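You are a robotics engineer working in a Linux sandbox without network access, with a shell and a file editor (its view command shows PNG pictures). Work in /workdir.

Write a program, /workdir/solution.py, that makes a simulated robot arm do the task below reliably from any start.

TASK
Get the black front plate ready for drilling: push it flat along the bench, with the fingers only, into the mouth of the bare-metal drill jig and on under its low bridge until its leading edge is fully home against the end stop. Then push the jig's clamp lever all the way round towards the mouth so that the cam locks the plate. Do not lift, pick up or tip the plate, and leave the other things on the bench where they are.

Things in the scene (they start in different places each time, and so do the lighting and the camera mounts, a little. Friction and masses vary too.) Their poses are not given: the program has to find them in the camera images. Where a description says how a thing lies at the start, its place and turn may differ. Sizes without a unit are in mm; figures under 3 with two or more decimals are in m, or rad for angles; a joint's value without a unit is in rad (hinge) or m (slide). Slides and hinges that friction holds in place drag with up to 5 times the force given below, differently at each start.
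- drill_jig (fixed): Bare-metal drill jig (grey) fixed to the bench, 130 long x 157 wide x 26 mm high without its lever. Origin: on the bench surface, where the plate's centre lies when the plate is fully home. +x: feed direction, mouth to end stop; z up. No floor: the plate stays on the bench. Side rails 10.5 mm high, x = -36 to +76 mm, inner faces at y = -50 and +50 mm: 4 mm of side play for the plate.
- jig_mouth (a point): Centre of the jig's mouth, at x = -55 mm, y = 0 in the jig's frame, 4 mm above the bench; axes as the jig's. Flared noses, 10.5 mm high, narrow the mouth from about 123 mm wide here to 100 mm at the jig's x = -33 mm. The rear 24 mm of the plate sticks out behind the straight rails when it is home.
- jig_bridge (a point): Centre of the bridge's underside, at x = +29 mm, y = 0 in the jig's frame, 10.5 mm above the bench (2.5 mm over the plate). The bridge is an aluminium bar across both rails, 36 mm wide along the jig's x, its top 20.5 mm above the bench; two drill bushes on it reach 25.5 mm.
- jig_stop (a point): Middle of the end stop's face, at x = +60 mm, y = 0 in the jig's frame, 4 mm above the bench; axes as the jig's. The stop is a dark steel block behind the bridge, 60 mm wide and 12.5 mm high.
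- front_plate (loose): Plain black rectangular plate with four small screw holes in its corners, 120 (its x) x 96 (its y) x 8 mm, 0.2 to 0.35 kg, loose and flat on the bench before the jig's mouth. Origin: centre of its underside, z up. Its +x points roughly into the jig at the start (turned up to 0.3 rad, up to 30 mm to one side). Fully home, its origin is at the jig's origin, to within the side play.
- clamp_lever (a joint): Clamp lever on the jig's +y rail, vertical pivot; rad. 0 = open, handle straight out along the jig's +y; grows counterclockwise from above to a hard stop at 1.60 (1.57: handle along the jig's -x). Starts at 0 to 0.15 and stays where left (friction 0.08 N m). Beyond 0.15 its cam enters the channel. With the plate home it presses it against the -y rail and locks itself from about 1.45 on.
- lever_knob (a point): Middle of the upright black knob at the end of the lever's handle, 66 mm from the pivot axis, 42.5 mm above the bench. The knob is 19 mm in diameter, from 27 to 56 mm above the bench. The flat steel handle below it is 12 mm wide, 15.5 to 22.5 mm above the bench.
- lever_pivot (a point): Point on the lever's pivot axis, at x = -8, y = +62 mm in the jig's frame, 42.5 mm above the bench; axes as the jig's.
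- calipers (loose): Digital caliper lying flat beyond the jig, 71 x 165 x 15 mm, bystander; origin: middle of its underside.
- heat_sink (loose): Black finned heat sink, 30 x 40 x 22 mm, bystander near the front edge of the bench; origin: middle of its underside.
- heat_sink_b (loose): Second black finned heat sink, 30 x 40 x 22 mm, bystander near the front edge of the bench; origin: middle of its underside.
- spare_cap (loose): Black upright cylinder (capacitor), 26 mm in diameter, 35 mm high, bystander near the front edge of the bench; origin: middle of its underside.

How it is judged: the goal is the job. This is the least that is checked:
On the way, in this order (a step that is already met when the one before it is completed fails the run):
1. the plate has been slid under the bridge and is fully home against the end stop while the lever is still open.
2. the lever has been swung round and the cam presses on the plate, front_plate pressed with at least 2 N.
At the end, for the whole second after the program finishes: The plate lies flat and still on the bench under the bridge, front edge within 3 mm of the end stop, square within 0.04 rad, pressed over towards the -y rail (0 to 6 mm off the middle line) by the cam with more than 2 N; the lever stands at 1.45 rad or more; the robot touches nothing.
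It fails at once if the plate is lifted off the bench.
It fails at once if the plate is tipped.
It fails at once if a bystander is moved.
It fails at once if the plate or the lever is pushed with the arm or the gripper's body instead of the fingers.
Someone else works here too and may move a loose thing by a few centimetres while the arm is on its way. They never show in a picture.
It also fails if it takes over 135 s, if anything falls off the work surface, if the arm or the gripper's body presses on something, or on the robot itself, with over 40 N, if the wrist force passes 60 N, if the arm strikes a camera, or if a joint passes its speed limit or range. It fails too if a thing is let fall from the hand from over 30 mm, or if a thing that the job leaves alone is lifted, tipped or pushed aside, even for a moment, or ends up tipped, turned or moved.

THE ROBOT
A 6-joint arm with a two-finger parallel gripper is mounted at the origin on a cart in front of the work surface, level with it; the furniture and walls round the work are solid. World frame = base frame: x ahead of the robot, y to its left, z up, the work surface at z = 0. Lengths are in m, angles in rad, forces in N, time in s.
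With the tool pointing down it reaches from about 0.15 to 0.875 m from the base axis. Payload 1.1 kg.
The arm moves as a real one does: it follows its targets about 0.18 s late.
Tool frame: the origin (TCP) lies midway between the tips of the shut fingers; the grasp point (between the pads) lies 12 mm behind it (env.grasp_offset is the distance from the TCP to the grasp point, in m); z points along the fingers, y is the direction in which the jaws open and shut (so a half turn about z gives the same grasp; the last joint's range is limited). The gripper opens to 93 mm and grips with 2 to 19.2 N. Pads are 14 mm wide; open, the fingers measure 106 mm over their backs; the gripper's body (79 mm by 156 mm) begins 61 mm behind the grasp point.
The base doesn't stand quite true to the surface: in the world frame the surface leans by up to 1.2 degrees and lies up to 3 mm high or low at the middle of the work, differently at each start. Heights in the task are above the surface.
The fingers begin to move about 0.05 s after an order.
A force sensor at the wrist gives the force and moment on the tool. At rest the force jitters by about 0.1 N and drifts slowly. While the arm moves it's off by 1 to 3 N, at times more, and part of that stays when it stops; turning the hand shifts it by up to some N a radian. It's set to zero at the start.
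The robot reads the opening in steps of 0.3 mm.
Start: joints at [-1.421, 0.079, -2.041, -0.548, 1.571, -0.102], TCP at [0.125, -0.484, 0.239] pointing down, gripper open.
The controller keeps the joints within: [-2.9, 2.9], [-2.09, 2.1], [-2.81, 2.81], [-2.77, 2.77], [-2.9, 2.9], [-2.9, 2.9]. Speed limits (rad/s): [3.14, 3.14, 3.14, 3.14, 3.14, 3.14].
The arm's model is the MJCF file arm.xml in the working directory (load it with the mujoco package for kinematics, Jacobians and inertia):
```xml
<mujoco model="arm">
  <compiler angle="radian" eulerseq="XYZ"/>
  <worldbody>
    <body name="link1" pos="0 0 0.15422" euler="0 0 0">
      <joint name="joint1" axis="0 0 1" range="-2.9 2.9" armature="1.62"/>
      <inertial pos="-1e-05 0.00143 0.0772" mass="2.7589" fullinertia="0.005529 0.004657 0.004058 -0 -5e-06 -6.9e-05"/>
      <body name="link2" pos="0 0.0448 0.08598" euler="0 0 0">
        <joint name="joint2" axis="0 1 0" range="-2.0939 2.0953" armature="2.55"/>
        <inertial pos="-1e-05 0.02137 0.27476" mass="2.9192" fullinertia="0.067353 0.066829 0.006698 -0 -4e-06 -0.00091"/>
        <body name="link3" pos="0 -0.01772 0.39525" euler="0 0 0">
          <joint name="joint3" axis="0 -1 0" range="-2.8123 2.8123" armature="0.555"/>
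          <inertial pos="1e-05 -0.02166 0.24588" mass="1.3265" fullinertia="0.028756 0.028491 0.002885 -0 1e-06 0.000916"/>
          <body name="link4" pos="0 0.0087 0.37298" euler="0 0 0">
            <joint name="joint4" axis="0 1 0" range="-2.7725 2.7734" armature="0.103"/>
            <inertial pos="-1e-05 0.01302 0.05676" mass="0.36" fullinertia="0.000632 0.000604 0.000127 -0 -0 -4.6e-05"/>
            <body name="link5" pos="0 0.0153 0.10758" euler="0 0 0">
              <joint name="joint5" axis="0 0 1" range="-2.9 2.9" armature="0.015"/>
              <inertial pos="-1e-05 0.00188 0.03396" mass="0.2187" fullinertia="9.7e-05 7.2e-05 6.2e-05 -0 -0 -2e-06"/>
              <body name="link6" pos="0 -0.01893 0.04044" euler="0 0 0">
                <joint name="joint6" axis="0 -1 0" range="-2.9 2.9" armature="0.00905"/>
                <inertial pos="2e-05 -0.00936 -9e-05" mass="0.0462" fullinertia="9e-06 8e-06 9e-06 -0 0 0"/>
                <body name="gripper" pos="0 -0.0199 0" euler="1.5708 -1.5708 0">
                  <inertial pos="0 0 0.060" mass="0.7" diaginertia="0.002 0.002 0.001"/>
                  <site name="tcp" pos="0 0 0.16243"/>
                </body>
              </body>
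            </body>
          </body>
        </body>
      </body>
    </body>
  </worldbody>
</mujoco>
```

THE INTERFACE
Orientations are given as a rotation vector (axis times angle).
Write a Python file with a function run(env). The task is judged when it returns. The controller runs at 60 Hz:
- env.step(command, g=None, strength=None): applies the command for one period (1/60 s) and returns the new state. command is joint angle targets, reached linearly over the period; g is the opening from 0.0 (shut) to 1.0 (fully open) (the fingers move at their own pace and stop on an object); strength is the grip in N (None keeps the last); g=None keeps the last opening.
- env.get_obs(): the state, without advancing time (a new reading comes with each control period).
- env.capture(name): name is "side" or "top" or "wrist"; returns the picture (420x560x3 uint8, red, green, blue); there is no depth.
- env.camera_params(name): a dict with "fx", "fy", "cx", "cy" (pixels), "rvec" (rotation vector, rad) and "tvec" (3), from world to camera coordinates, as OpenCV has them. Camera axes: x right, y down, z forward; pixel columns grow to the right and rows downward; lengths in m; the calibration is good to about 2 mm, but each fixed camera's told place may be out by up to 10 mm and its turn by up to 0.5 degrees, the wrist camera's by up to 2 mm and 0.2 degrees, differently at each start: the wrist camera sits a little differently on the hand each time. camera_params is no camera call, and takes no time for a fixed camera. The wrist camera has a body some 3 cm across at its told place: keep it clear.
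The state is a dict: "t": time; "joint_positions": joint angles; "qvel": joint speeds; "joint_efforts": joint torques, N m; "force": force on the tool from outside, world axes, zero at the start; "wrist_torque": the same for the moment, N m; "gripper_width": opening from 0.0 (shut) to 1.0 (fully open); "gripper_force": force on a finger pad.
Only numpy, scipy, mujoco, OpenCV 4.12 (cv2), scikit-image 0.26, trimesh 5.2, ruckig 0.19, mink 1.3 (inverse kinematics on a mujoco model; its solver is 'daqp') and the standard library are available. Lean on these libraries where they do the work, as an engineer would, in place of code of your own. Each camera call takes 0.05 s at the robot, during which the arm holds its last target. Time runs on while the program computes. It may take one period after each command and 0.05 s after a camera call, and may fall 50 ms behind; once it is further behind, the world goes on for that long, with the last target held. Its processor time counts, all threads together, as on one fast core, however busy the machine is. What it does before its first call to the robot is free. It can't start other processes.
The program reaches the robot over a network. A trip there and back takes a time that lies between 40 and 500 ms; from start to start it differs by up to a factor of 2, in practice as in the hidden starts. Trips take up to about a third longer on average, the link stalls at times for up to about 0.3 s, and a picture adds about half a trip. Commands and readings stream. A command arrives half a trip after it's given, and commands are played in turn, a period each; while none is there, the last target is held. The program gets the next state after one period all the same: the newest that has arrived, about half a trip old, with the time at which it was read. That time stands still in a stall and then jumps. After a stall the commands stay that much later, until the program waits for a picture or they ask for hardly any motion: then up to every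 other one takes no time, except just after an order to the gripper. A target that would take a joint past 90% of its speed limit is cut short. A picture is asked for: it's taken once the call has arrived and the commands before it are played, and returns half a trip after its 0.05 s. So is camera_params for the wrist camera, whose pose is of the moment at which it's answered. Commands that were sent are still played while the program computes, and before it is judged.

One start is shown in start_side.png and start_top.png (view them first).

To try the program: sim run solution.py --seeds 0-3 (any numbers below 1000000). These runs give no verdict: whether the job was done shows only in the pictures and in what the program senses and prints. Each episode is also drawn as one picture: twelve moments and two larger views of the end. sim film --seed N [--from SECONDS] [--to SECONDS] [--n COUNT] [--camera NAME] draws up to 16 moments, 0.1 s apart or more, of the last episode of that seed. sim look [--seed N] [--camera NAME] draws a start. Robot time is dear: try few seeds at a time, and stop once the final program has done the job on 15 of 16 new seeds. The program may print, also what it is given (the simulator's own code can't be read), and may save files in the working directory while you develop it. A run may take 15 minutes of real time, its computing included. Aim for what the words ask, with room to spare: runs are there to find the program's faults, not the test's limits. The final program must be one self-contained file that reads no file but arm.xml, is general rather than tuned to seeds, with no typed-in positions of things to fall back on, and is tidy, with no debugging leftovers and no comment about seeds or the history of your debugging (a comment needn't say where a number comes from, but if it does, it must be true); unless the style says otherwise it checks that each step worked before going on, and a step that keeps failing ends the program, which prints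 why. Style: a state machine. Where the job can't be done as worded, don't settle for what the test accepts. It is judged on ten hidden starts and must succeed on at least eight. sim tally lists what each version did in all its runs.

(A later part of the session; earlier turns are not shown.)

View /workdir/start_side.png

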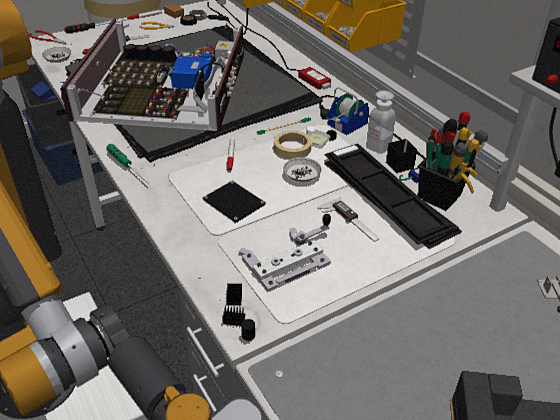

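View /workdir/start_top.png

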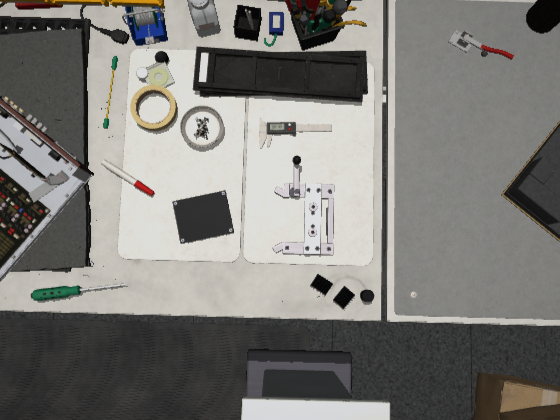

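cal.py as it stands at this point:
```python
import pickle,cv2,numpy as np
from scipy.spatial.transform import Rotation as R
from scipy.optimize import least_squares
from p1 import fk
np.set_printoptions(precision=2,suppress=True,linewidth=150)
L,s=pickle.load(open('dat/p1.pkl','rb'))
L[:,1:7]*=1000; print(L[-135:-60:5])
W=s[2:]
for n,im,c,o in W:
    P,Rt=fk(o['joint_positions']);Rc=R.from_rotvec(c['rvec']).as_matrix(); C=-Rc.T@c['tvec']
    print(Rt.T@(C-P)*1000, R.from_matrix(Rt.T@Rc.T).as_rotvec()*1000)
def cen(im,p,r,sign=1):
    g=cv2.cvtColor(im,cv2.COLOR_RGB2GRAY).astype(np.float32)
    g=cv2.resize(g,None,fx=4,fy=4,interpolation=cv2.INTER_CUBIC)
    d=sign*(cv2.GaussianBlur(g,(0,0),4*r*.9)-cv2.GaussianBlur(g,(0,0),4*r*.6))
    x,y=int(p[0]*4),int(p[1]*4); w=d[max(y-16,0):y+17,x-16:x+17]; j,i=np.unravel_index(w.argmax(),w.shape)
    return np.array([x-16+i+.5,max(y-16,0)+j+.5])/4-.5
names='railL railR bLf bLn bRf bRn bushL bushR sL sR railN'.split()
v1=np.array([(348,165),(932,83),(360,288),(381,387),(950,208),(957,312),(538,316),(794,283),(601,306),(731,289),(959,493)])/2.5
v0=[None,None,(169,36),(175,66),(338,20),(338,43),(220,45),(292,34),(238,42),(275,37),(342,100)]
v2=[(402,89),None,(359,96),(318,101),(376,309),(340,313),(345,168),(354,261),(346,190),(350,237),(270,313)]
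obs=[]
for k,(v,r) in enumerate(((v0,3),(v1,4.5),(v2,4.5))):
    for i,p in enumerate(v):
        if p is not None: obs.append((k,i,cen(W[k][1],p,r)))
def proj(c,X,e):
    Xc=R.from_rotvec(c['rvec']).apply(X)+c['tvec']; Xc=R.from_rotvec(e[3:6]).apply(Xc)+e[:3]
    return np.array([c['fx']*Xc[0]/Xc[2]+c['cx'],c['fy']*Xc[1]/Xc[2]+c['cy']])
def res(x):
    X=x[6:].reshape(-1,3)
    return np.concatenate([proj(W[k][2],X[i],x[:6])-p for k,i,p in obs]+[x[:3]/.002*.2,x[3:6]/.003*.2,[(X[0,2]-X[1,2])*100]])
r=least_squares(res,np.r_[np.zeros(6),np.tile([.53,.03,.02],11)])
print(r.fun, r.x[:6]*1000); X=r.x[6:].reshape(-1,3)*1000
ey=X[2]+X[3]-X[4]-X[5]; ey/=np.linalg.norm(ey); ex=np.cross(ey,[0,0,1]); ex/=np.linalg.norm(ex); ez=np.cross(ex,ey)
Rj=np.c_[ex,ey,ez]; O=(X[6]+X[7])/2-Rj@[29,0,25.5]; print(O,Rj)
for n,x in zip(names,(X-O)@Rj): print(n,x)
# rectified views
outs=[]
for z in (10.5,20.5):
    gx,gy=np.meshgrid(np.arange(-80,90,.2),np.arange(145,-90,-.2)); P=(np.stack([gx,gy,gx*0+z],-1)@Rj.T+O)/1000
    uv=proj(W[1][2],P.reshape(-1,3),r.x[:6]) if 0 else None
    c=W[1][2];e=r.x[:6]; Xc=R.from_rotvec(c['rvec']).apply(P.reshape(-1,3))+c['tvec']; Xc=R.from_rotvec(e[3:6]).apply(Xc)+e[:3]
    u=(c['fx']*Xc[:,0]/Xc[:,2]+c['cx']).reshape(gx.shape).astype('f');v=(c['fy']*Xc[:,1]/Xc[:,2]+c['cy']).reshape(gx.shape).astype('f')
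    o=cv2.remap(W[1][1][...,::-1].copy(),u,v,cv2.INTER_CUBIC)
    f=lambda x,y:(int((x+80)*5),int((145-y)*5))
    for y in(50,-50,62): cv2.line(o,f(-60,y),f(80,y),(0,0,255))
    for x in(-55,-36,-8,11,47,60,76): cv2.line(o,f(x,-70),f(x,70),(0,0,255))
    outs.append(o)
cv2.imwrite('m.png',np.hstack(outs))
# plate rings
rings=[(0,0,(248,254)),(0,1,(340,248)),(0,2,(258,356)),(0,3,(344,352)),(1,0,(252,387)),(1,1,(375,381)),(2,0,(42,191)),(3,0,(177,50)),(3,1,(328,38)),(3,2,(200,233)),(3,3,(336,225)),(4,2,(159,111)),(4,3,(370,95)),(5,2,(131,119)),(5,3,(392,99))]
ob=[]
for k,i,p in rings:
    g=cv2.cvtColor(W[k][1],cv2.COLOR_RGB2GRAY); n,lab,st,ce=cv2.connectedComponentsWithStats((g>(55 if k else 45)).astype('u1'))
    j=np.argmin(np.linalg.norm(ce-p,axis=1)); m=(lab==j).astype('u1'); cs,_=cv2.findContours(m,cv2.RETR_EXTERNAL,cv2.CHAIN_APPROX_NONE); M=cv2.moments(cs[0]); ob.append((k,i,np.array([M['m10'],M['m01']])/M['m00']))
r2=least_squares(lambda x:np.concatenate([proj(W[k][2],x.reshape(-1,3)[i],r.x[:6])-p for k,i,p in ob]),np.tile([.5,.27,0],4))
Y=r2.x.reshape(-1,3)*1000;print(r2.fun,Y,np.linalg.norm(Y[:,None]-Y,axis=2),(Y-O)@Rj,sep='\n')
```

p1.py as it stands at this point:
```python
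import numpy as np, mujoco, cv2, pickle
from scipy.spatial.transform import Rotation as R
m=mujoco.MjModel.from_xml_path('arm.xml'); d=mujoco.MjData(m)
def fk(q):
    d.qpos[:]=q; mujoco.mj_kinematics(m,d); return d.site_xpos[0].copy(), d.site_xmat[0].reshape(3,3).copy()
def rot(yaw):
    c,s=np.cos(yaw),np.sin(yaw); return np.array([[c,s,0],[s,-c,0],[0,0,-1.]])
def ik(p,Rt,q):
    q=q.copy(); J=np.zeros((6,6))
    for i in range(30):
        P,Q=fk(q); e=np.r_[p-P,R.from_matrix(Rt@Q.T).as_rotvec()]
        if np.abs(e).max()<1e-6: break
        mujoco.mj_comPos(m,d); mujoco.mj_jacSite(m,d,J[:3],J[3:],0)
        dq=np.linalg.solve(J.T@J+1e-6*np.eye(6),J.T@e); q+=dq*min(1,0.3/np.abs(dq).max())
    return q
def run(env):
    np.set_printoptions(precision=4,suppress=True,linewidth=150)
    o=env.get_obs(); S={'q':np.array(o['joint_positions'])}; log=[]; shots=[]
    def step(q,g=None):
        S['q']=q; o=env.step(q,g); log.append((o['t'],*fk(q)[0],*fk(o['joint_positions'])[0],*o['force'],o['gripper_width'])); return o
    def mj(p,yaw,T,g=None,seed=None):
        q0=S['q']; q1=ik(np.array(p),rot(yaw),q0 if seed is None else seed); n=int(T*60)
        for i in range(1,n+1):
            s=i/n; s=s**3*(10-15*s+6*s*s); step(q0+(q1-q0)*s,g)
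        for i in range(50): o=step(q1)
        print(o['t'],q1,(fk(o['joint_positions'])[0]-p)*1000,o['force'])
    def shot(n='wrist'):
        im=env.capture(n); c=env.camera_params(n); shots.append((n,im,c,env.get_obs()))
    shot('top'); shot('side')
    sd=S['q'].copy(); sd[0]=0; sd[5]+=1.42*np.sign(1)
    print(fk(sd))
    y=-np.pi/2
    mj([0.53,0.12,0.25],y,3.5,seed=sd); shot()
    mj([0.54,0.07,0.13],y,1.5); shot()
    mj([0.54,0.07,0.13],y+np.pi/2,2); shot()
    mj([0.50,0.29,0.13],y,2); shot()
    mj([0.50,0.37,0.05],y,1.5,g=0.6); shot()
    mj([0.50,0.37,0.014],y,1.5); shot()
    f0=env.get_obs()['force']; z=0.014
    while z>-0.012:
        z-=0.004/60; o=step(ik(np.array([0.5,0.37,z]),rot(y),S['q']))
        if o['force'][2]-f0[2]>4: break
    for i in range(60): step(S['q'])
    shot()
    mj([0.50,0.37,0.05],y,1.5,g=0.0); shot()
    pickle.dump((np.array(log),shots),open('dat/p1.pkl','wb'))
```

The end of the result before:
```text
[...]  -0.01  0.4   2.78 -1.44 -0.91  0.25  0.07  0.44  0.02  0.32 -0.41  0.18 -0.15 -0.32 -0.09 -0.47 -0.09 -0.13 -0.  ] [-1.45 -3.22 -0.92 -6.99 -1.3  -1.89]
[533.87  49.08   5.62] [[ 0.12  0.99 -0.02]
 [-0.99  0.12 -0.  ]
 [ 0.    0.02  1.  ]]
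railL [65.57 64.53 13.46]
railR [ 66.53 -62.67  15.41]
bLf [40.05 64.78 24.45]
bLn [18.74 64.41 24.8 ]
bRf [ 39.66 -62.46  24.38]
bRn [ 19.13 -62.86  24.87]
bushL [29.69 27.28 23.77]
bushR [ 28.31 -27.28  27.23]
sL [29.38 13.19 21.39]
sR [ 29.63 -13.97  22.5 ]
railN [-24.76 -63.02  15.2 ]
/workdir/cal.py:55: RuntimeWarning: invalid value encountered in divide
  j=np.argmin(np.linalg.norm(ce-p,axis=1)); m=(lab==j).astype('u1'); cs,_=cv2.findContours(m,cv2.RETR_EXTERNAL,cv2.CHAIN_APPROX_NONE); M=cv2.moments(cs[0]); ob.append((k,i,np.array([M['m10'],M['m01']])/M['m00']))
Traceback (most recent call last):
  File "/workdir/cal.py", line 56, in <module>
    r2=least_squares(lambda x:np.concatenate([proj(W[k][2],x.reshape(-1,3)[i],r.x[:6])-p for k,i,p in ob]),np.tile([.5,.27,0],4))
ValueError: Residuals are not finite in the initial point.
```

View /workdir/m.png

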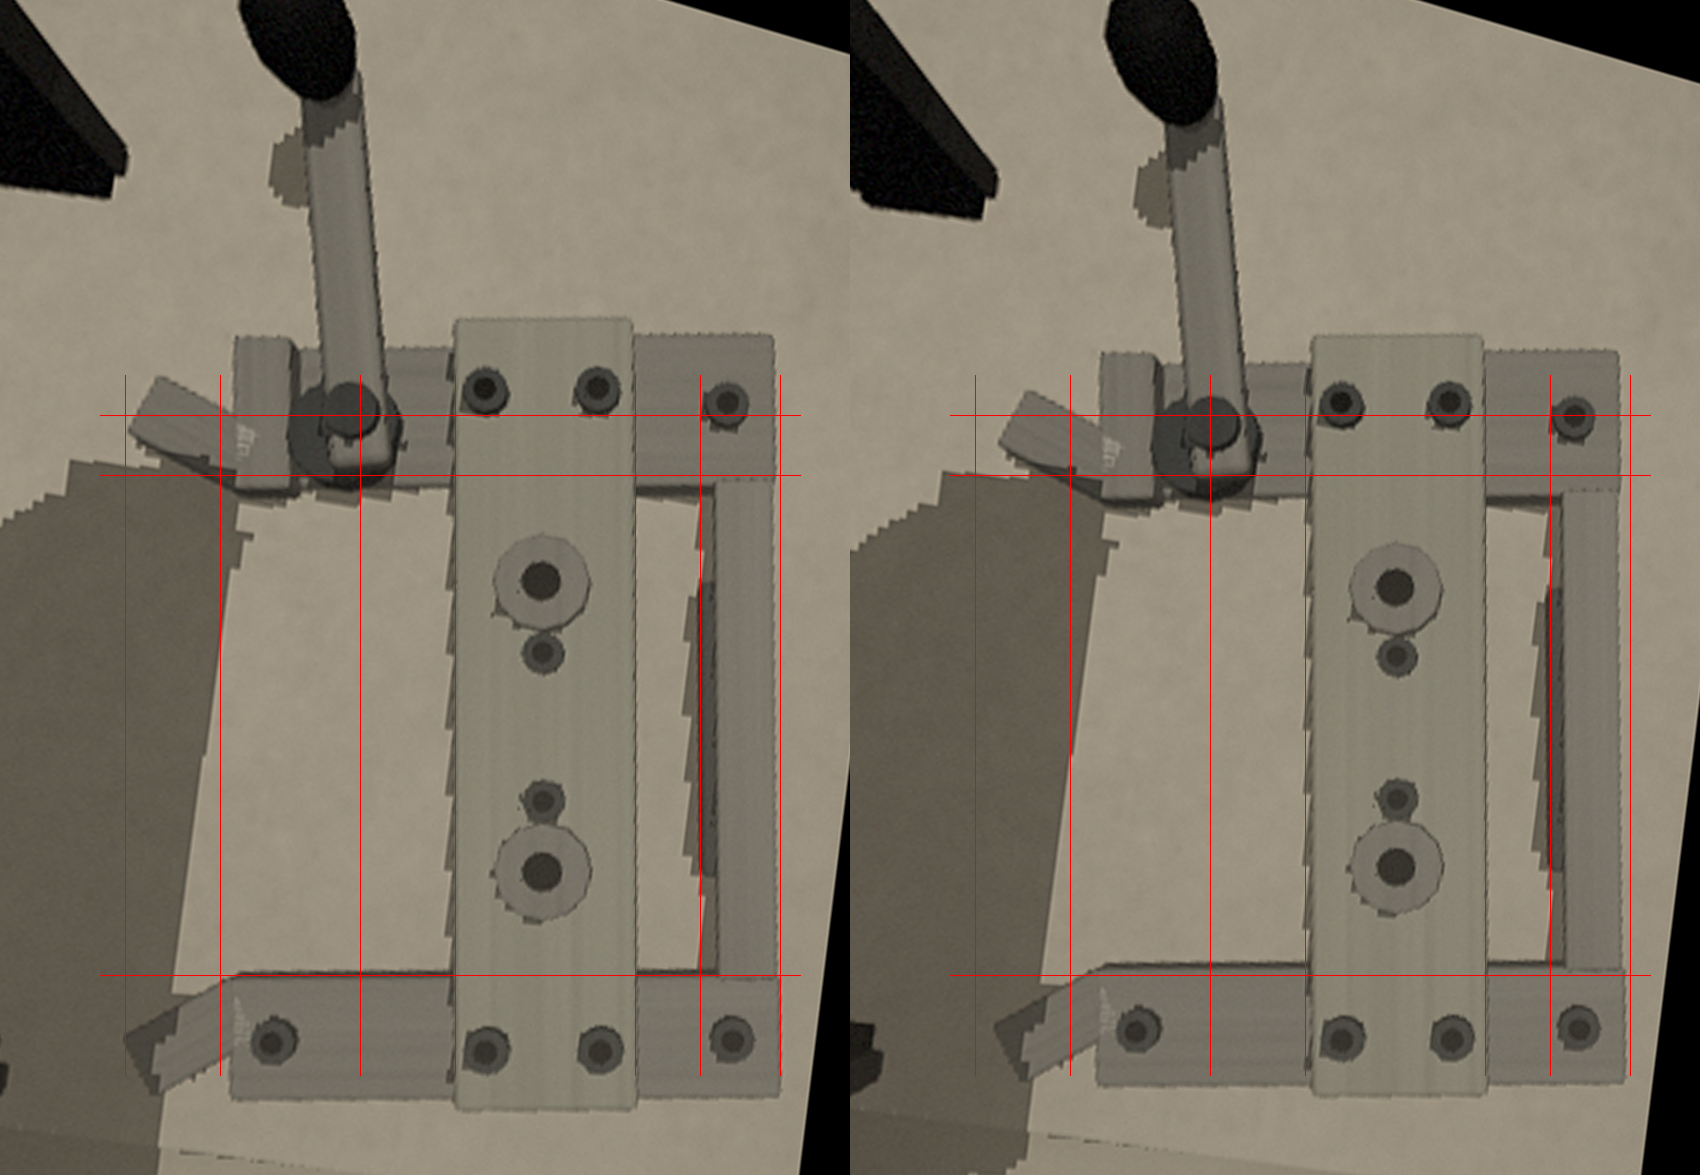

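```bash
cd /workdir; python - <<'E'
s=open('cal.py').read()
a=s.index('def cen'); b=s.index("names=")
s=s[:a]+'''def cen(im,p,r,sign=1):
    g=cv2.cvtColor(im,cv2.COLOR_RGB2GRAY).astype(np.float32); p=np.array(p,float)
    a=np.linspace(0,2*np.pi,24,endpoint=False); u=np.c_[np.cos(a),np.sin(a)]
    from scipy.ndimage import map_coordinates as mc
    gx,gy=np.meshgrid(np.arange(-3,3.01,.1),np.arange(-3,3.01,.1)); C=p+np.c_[gx.ravel(),gy.ravel()]
    f=lambda rr:mc(np.log(g+5),(C[:,None]+u*rr)[...,::-1].transpose(2,0,1),order=1)
    best=max(((np.clip(f(rr+.8)-f(rr-.8),-.3,.3).mean(1)),rr)[0].max() for rr in [r])
    sc=[np.clip(f(rr+.8)-f(rr-.8),-.5,.5).mean(1) for rr in r*np.array([.9,1,1.1])]
    sc=np.array(sc); k,j=np.unravel_index(sc.argmax(),sc.shape); print(k,sc.max().round(2),end='; ')
    return C[j]
'''+s[b:]
s=s.replace("((v0,3),(v1,4.5),(v2,4.5))","((v0,2.4),(v1,4.0),(v2,4.0))").replace("cen(W[k][1],p,r)","cen(W[k][1],p,r*(1.75 if i in(6,7) else 1))")
a=s.index("    g=cv2.cvtColor(W[k][1],cv2.COLOR_RGB2GRAY); n,lab"); b=s.index("r2=")
s=s[:a]+"    ob.append((k,i,cen(255-W[k][1]*0-np.clip(W[k][1].astype(int)+100,0,255).astype('u1') if 0 else W[k][1],p,{0:2.2,1:3,2:3.6,3:3.8,4:5.5,5:6.8}[k])))\n"+s[b:]
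s=s.replace("L[:,1:7]*=1000; print(L[-135:-60:5])","")
open('cal.py','w').write(s)
E
python cal.py | tail -n +9; python -c "
import pickle,cv2,numpy as np
L,s=pickle.load(open('dat/p1.pkl','rb'))
a=s[8][1][80:160,80:180]; b=s[3][1][90:170,110:210];c=s[3][1][90:170,200:300]
cv2.imwrite('m2.png',cv2.resize(np.hstack([a,b,c])[...,::-1],None,fx=6,fy=6,interpolation=0))"
```

View /workdir/m2.png

```text
2 0.3; 2 0.33; 0 0.19; 2 0.26; 2 0.5; 2 0.49; 2 0.28; 2 0.26; 2 0.27; 2 0.4; 2 0.29; 1 0.47; 0 0.5; 2 0.29; 2 0.28; 1 0.5; 1 0.5; 0 0.3; 1 0.27; 0 0.34; 1 0.27; 2 0.29; 1 0.3; 0 0.48; 0 0.5; 0 0.5; 0 0.5; 0 0.3; 0 0.34; 0 0.5; [ 0.41  0.52  0.25  0.32 -0.62 -3.57 -0.15  0.6   0.09  0.26 -0.08  0.54 -0.    0.5   0.05  0.48 -0.08  0.48  0.08  0.09  0.   -0.   -0.19 -0.09
 -0.14 -0.05  0.5   1.11  0.01 -0.32  0.1   0.13 -0.06 -0.31 -0.02 -0.16 -0.08 -0.18 -0.12 -0.31  0.1  -0.07  0.3  -0.08  0.19 -0.04 -1.81 -0.2
  0.15  0.13  0.35 -0.16  0.1   0.14  0.22  0.04  0.19  0.06  0.07  0.21 -0.19 -0.28 -0.08 -0.56  0.01  0.2  -0.  ] [-1.9  -2.8  -0.79 -8.39  0.09  2.98]
[533.26  47.82   1.62] [[ 0.13  0.99  0.  ]
 [-0.99  0.13  0.  ]
 [ 0.   -0.    1.  ]]
railL [65.37 65.55 13.6 ]
railR [ 65.97 -62.73  13.46]
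bLf [39.62 65.53 23.89]
bLn [17.72 65.34 24.38]
bRf [ 39.19 -63.03  23.01]
bRn [ 18.16 -62.28  25.27]
bushL [28.91 27.79 25.28]
bushR [ 29.09 -27.79  25.72]
sL [28.8  14.35 22.85]
sR [ 28.92 -14.49  22.95]
railN [-25.62 -62.56  15.04]
1 0.37; 0 0.48; 0 0.48; 0 0.49; 0 0.5; 0 0.5; 0 0.5; 1 0.48; 1 0.46; 0 0.5; 0 0.5; 1 0.49; 1 0.49; 1 0.49; 1 0.48; [ 0.2   0.43  0.2   0.24 -0.32  0.24  0.9   0.31  0.36  0.6   0.45 -0.18  0.55 -0.63  0.08 -0.16 -0.48 -0.   -0.39  0.22  0.45  0.01 -0.11  0.34
 -0.11  0.39  0.4  -0.47 -0.44 -0.42]
[[546.96 202.8    8.23]
 [463.26 196.16   9.06]
 [539.16 311.21   6.06]
 [454.2  304.49   7.82]]
[[  0.    83.96 108.7  137.64]
 [ 83.96   0.   137.86 108.72]
 [108.7  137.86   0.    85.24]
 [137.64 108.72  85.24   0.  ]]
[[-151.91   33.62    6.65]
 [-156.15  -50.24    7.39]
 [-260.42   39.9     4.49]
 [-264.74  -45.21    6.16]]
```

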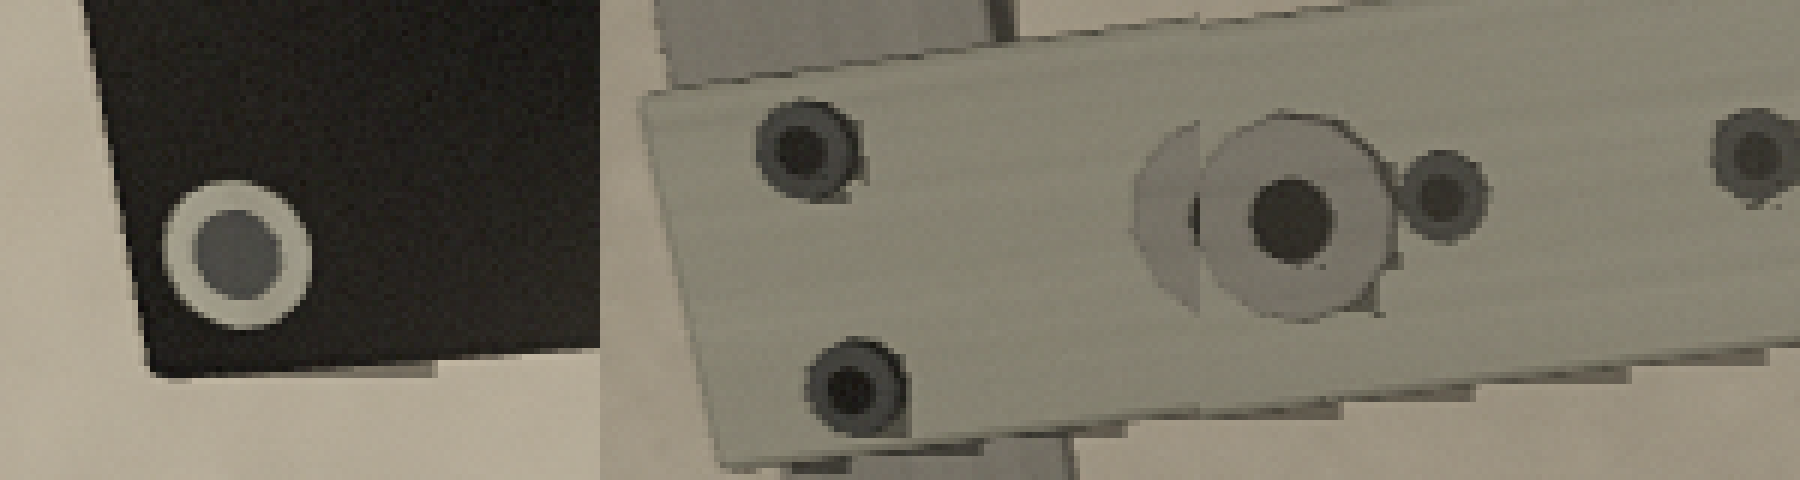

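```bash
cd /workdir; mkdir -p looks; for s in $(seq 1 48); do f=$(sim look --seed $s --camera top | awk '{print $2}'); mv $f looks/$s.png; done
cat > vis.py <<'E'
import cv2, numpy as np
from scipy.spatial.transform import Rotation
MM=1e-3
JIG_DOTS = MM*np.array([[66,65,14],[66,-62.5,14],[-26,-62.5,14],[39.5,65,24],[18.5,65,24],[39.5,-62.5,24],[18.5,-62.5,24],
  [29,14.4,23],[29,-14.4,23],[29,27.8,25.5],[29,-27.8,25.5]])
JIG_BLANKS = MM*np.array([[29,0,20.5],[29,46,20.5],[29,-46,20.5],[-15,0,0],[-15,-28,0],[-15,28,0],[-8,-62,10.5],[-40,0,0]])
def rot2(a):
    c,s=np.cos(a),np.sin(a); return np.array([[c,-s],[s,c]])
class View:
    def __init__(s,image,K,R,C):
        s.gray=cv2.cvtColor(image,cv2.COLOR_RGB2GRAY).astype(np.float32); s.K=K; s.R=R; s.C=C
    def project(s,X):
        p=(X-s.C)@s.R@s.K.T; return p[...,:2]/p[...,2:]
    def lift(s,uv,z):
        d=np.c_[uv,np.ones(len(uv))]@np.linalg.inv(s.K).T@s.R.T
        return s.C+d*((z-s.C[2])/d[:,2])[:,None]
    def overhead(s,centre,z,half,step):
        n=int(half/step); o=np.r_[np.asarray(centre)-n*step,z]
        H=s.K@s.R.T@np.c_[[step,0,0],[0,step,0],o-s.C]
        return cv2.warpPerspective(s.gray,H,(2*n+1,2*n+1),flags=cv2.INTER_LINEAR|cv2.WARP_INVERSE_MAP,borderMode=cv2.BORDER_REPLICATE),o[:2]
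def mk(im,c):
    R=Rotation.from_rotvec(c['rvec']).as_matrix().T
    return View(im,np.array([[c['fx'],0,c['cx']],[0,c['fy'],c['cy']],[0,0,1]]),R,-R@c['tvec'])
def plate_outline(v):
    best=None
    for f in (.3,.45,.6):
        mask=cv2.morphologyEx((v.gray<f*np.percentile(v.gray,90)).astype(np.uint8),cv2.MORPH_OPEN,np.ones((3,3)))
        for c in cv2.findContours(mask,cv2.RETR_LIST,cv2.CHAIN_APPROX_NONE)[0]:
            if len(c)<80: continue
            pts=(v.lift(c[:,0].astype(float),.008)[:,:2]/MM).astype(np.float32)
            ce,(w,h),a=cv2.minAreaRect(pts)
            if w<h: w,h,a=h,w,a+90
            err=abs(w/120-1)+abs(h/96-1)+1-cv2.contourArea(pts)/max(w*h,1)
            if err<.3 and (best is None or err<best[0]): best=(err,np.r_[np.array(ce)*MM,np.radians(a)])
    return best
def jig_pattern(v,centre,half,step,yaws):
    pad=.11; im,o=v.overhead(centre,.02,half+pad,step); g=np.log(im+10)
    b=lambda s:cv2.GaussianBlur(g,(0,0),s/step)
    k=cv2.getStructuringElement(cv2.MORPH_ELLIPSE,(2*int(.008/step)+1,)*2); f=b(.0012)
    dots=np.clip(cv2.morphologyEx(f,cv2.MORPH_BLACKHAT,k),0,.6)/.6
    dots=cv2.GaussianBlur(dots,(0,0),.001/step)
    m=int(pad/step); n=len(g)-2*m; best=(-9,None)
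    for a in yaws:
        def at(P):
            X=np.c_[centre+P[:,:2]@rot2(a).T,P[:,2]]
            ij=np.rint((v.lift(v.project(X),.02)[:,:2]-centre)/step).astype(int)+m
            return sum(dots[j:j+n,i:i+n] for i,j in ij)/len(P)
        sc=at(JIG_DOTS)-at(JIG_BLANKS); j,i=np.unravel_index(sc.argmax(),sc.shape)
        if sc[j,i]>best[0]: best=(sc[j,i],np.r_[o+step*(np.array([i,j])+m),a])
    return best
E
cat > t1.py <<'E'
from vis import *; import pickle,time
np.set_printoptions(precision=3,suppress=True)
L,s=pickle.load(open('dat/p1.pkl','rb')); c=s[0][2]; outs=[]
for k in range(1,49):
    im=cv2.imread(f'looks/{k}.png'); v=mk(im[...,::-1].copy(),c); t=time.time()
    e,p=plate_outline(v)
    sc,j=jig_pattern(v,p[:2],.3,.002,np.r_[p[2]+np.arange(-.7,.7,.03),p[2]+np.pi+np.arange(-.7,.7,.03)])
    rel=rot2(-j[2])@(p[:2]-j[:2])*1000
    print(k,round(e,2),round(sc,2),j[:2],round((j[2]+np.pi)%(2*np.pi)-np.pi,2),rel.round(),round((p[2]-j[2]+np.pi/2)%np.pi-np.pi/2,2),round(time.time()-t,2))
    for u in v.project(np.c_[j[:2]+JIG_DOTS[:,:2]@rot2(j[2]).T,JIG_DOTS[:,2]]): cv2.circle(im,tuple(np.rint(u).astype(int)),1,(0,0,255),-1)
    outs.append(im[90:310,90:390])
cv2.imwrite('m.png',np.vstack([np.hstack(outs[i:i+6]) for i in range(0,48,6)]))
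E
python t1.py
```

View /workdir/m.png

```text
1 0.09 0.95 [0.528 0.06 ] -1.44 [-209.   -7.] -0.05 0.2
2 0.12 0.96 [0.49  0.049] -1.69 [-180.    9.] -0.26 0.22
3 0.1 0.95 [0.478 0.057] -1.55 [-218.   -7.] -0.2 0.23
4 0.08 0.99 [0.543 0.027] -1.68 [-186.   -7.] -0.2 0.24
5 0.12 0.9 [0.523 0.042] -1.65 [-220.  -12.] -0.26 0.23
6 0.11 0.93 [0.526 0.037] -1.64 [-157.    7.] -0.11 0.22
7 0.09 0.97 [0.521 0.084] -1.65 [-208.   21.] 0.19 0.21
8 0.09 0.96 [0.505 0.102] -1.48 [-165.   -6.] -0.08 0.2
9 0.1 0.97 [0.532 0.005] -1.52 [-175.   21.] 0.25 0.21
10 0.11 0.88 [0.536 0.008] -1.68 [-188.  -25.] 0.22 0.23
11 0.07 0.97 [0.493 0.049] -1.73 [-219.   23.] -0.23 0.23
12 0.12 0.92 [0.535 0.086] -1.71 [-198.  -16.] -0.23 0.22
13 0.08 0.95 [ 0.551 -0.001] -1.71 [-187.   25.] -0.17 0.19
14 0.06 0.97 [0.539 0.053] -1.46 [-183.   -0.] 0.13 0.22
15 0.08 0.91 [0.51  0.048] -1.73 [-188.  -25.] -0.08 0.24
16 0.1 0.95 [0.54  0.046] -1.61 [-181.  -24.] 0.19 0.2
17 0.08 0.97 [ 0.566 -0.004] -1.61 [-214.   -7.] 0.07 0.23
18 0.12 0.95 [0.518 0.048] -1.7 [-156.    4.] 0.04 0.22
19 0.12 0.94 [0.527 0.081] -1.69 [-201.   13.] 0.01 0.22
20 0.1 0.91 [0.516 0.027] -1.56 [-198.  -23.] 0.28 0.2
21 0.11 0.93 [0.495 0.061] -1.74 [-181.   24.] -0.23 0.2
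22 0.11 0.93 [0.524 0.044] -1.58 [-192.   21.] 0.22 0.2
23 0.09 0.96 [0.533 0.061] -1.73 [-179.   19.] -0.17 0.21
24 0.08 0.95 [0.551 0.057] -1.58 [-188.    5.] -0.26 0.2
25 0.09 0.87 [0.564 0.038] -1.64 [-223.  -16.] 0.16 0.21
26 0.1 0.92 [0.534 0.094] -1.52 [-168.    2.] -0.2 0.19
27 0.11 0.93 [0.575 0.001] -1.68 [-160.   11.] -0.17 0.17
28 0.07 0.98 [0.542 0.084] -1.69 [-225.   -6.] 0.25 0.2
29 0.1 0.97 [0.474 0.077] -1.65 [-217.  -25.] -0.08 0.2
30 0.09 0.96 [ 0.506 -0.013] -1.58 [-170.   18.] -0.23 0.2
31 0.1 0.94 [0.552 0.047] -1.6 [-177.  -24.] -0.2 0.22
32 0.09 0.97 [ 0.549 -0.009] -1.64 [-178.   24.] 0.1 0.22
33 0.1 0.98 [0.518 0.08 ] -1.67 [-184.  -12.] 0.04 0.22
34 0.08 0.94 [0.53  0.066] -1.5 [-193.   19.] 0.22 0.2
35 0.1 0.92 [0.475 0.04 ] -1.47 [-218.  -30.] 0.25 0.21
36 0.1 0.96 [ 0.524 -0.033] -1.61 [-178.   -0.] 0.22 0.22
37 0.09 0.96 [0.541 0.067] -1.54 [-202.   -5.] -0.26 0.21
38 0.07 0.97 [ 0.515 -0.035] -1.54 [-165.  -24.] -0.02 0.22
39 0.1 0.98 [ 0.565 -0.032] -1.63 [-185.   16.] -0.17 0.21
40 0.08 0.97 [ 0.528 -0.031] -1.74 [-180.   23.] -0.11 0.23
41 0.1 0.96 [0.516 0.017] -1.48 [-167.   -7.] 0.04 0.22
42 0.09 0.92 [0.487 0.041] -1.55 [-220.   26.] 0.16 0.21
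43 0.1 0.96 [0.528 0.028] -1.48 [-187.  -19.] -0.11 0.24
44 0.06 0.98 [0.493 0.042] -1.43 [-215.   21.] -0.11 0.21
45 0.08 0.96 [0.514 0.079] -1.46 [-189.   18.] 0.04 0.21
46 0.08 0.98 [0.535 0.012] -1.53 [-163.  -24.] 0.16 0.18
47 0.08 0.98 [0.566 0.048] -1.68 [-162.  -12.] 0.22 0.24
48 0.11 0.94 [ 0.503 -0.02 ] -1.5 [-179.   20.] 0.01 0.23
```

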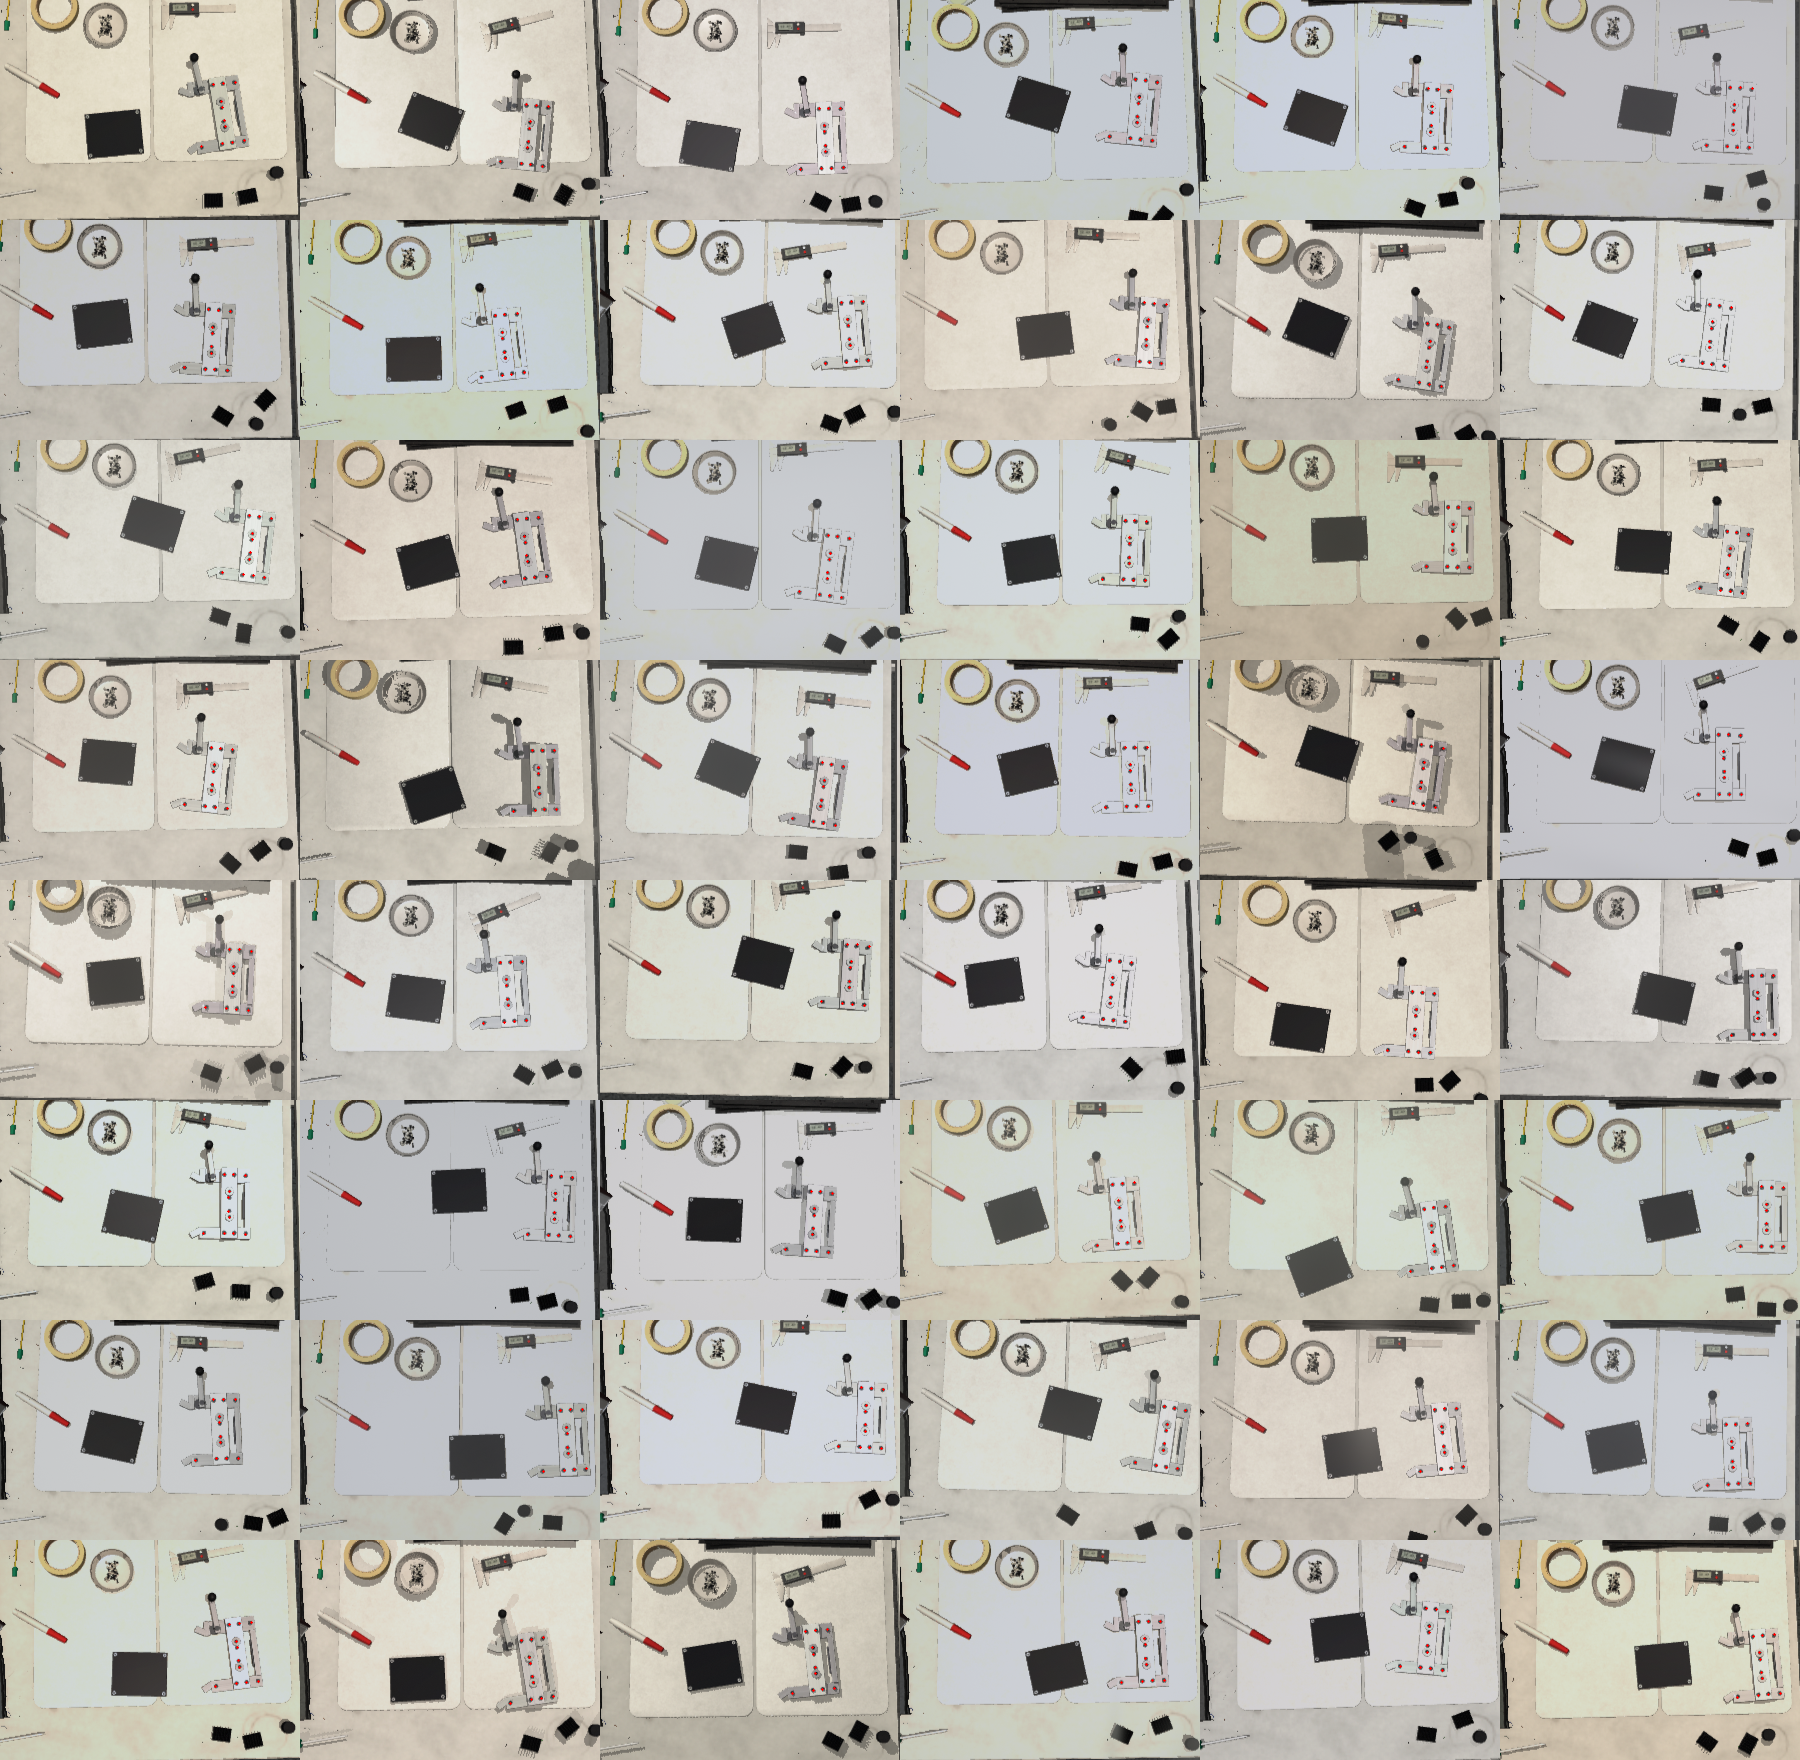

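```bash
cd /workdir; cat >> vis.py <<'E'
SOCKET=((2.1,0),(3.5,1)); BUSH=((3.7,0),(5.5,1)); RING=((2.25,.4),(3.75,1),(5.3,0))
PROF=[SOCKET]*9+[BUSH]*2
RINGS=MM*np.array([[54,42,8],[54,-42,8],[-54,42,8],[-54,-42,8]])
def marks(v,centre,z,half,step,profile,thr):
    from skimage.feature import peak_local_max
    R=profile[-1][0]*MM; im,o=v.overhead(centre,z,half+R,step); n=int(R/step)+1
    r=np.hypot(*np.mgrid[-n:n+1,-n:n+1])*step
    w=np.clip((R-r)/step+.5,0,1); w/=w.sum(); t=np.full_like(r,profile[-1][1])
    for rad,val in profile[-2::-1]: t+=(val-t)*np.clip((rad*MM-r)/(.5*MM)+.5,0,1)
    t-=(w*t).sum(); t/=np.sqrt((w*t*t).sum()); im=im.astype(float)
    f=lambda a,k:cv2.filter2D(a,-1,k)
    ncc=f(im,w*t)/np.sqrt(np.maximum(f(im*im,w)-f(im,w)**2,0)+2)
    out=[]
    for j,i in peak_local_max(ncc,min_distance=n,threshold_abs=thr,exclude_border=n-1):
        sub=lambda a:.5*(a[0]-a[2])/(a[0]-2*a[1]+a[2]-1e-12)
        out.append(np.r_[o+step*np.array([i+sub(ncc[j,i-1:i+2]),j+sub(ncc[j-1:j+2,i])]),z,ncc[j,i]])
    return np.array(out).reshape(-1,4)
def place(pose,P): return np.c_[pose[:2]+P[:,:2]@rot2(pose[2]).T,P[:,2]]
E
cat > p2.py <<'E'
import sys; sys.path.insert(0,'.')
E
cat vis.py > p2.py; sed -n '1,/^def run/p' p1.py | sed 's/Rotation as R/Rotation as R/' >> p2.py; cat >> p2.py <<'E'
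    o=env.get_obs(); S={'q':np.array(o['joint_positions'])}; shots=[]
    def mj(p,yaw,T,seed=None):
        q0=S['q']; q1=ik(np.array(p),rot(yaw),q0 if seed is None else seed); n=int(T*60)
        for i in range(1,n+1):
            s=i/n; s=s**3*(10-15*s+6*s*s); env.step(q0+(q1-q0)*s,0.0)
        for i in range(30): env.step(q1)
        S['q']=q1; im=env.capture('wrist'); t=env.get_obs(); o=env.step(q1); shots.append((im,q1,t,o)); print(t['t'],o['t'],np.round((fk(o['joint_positions'])[0]-p)*1000,2))
    v=mk(env.capture('top'),env.camera_params('top')); cw=env.camera_params('wrist'); q0=env.get_obs()['joint_positions']
    e,p=plate_outline(v); sc,j=jig_pattern(v,p[:2],.3,.002,np.r_[p[2]+np.arange(-.7,.7,.03),p[2]+np.pi+np.arange(-.7,.7,.03)])
    j[2]=(j[2]+np.pi)%(2*np.pi)-np.pi
    sd=S['q'].copy(); sd[0]=0; sd[5]+=1.42
    for k,(x,y,z,a,T) in enumerate([(-60,0,220,0,3.5),(-10,0,130,0,1.2),(-10,0,70,0,1),(-10,40,70,0,.8),(-10,-40,70,0,.8),(-70,0,70,0,1),(20,-30,90,1.57,1.6),(-60,-30,150,1.57,1),(50,0,100,3.14,1.6),(-190,-30,90,1.57,2),(-200,0,90,0,1.6),(-250,0,40,0,1)]):
        mj(place(j,MM*np.array([[x,y,z]]))[0],j[2]+a,T,sd if k==0 else None)
    pickle.dump((shots,cw,q0,p,j),open('dat/p2.pkl','wb'))
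E
sim run p2.py --seeds 8; python -c "
import pickle,cv2,numpy as np
s,cw,*_=pickle.load(open('dat/p2.pkl','rb'));print(cw)
ims=[x[0][...,::-1] for x in s]
cv2.imwrite('m.png',np.vstack([np.hstack(ims[i:i+3]) for i in (0,3,6,9)]))"
```

View /workdir/m.png

```text
seed 8: ran (30.55 s, 0.06 s of it while the program computed)
  peaks (forces smoothed over 0.04 s; joint_speed as a share of its limit): {'wrist_N': 1.33, 'joint_speed': 0.65}
  printed:
    5.1417 5.1583 [ 0.03 -0.11  0.  ]
    7.275 7.2917 [0.03 0.05 0.09]
    9.2083 9.2167 [0.04 0.01 0.09]
    10.975 10.9833 [-0.01 -0.08  0.02]
    12.7 12.7167 [ 0.13 -0.23 -0.07]
    14.5917 14.6083 [ 0.   -0.09  0.02]
    17.1 17.1167 [ 0.02  0.08 -0.05]
    19.1083 19.125 [-0.01 -0.13 -0.12]
    21.6667 21.675 [0.01 0.1  0.12]
    24.5667 24.5833 [ 0.11 -0.06  0.06]
    27.1083 27.1083 [-0.23  0.4   0.  ]
    29.0083 29.025 [ 0.06 -0.04  0.09]
seed 8 drawn, picture: /workdir/pics/film_3_8.png
1 run
{'fx': 449.65887045647855, 'fy': 449.65887045647855, 'cx': 275.2032389440413, 'cy': 206.47317773076793, 'rvec': array([-0.38619781,  3.05182048,  0.43675265]), 'tvec': array([-0.00610456,  0.44436809,  0.52676851])}
```

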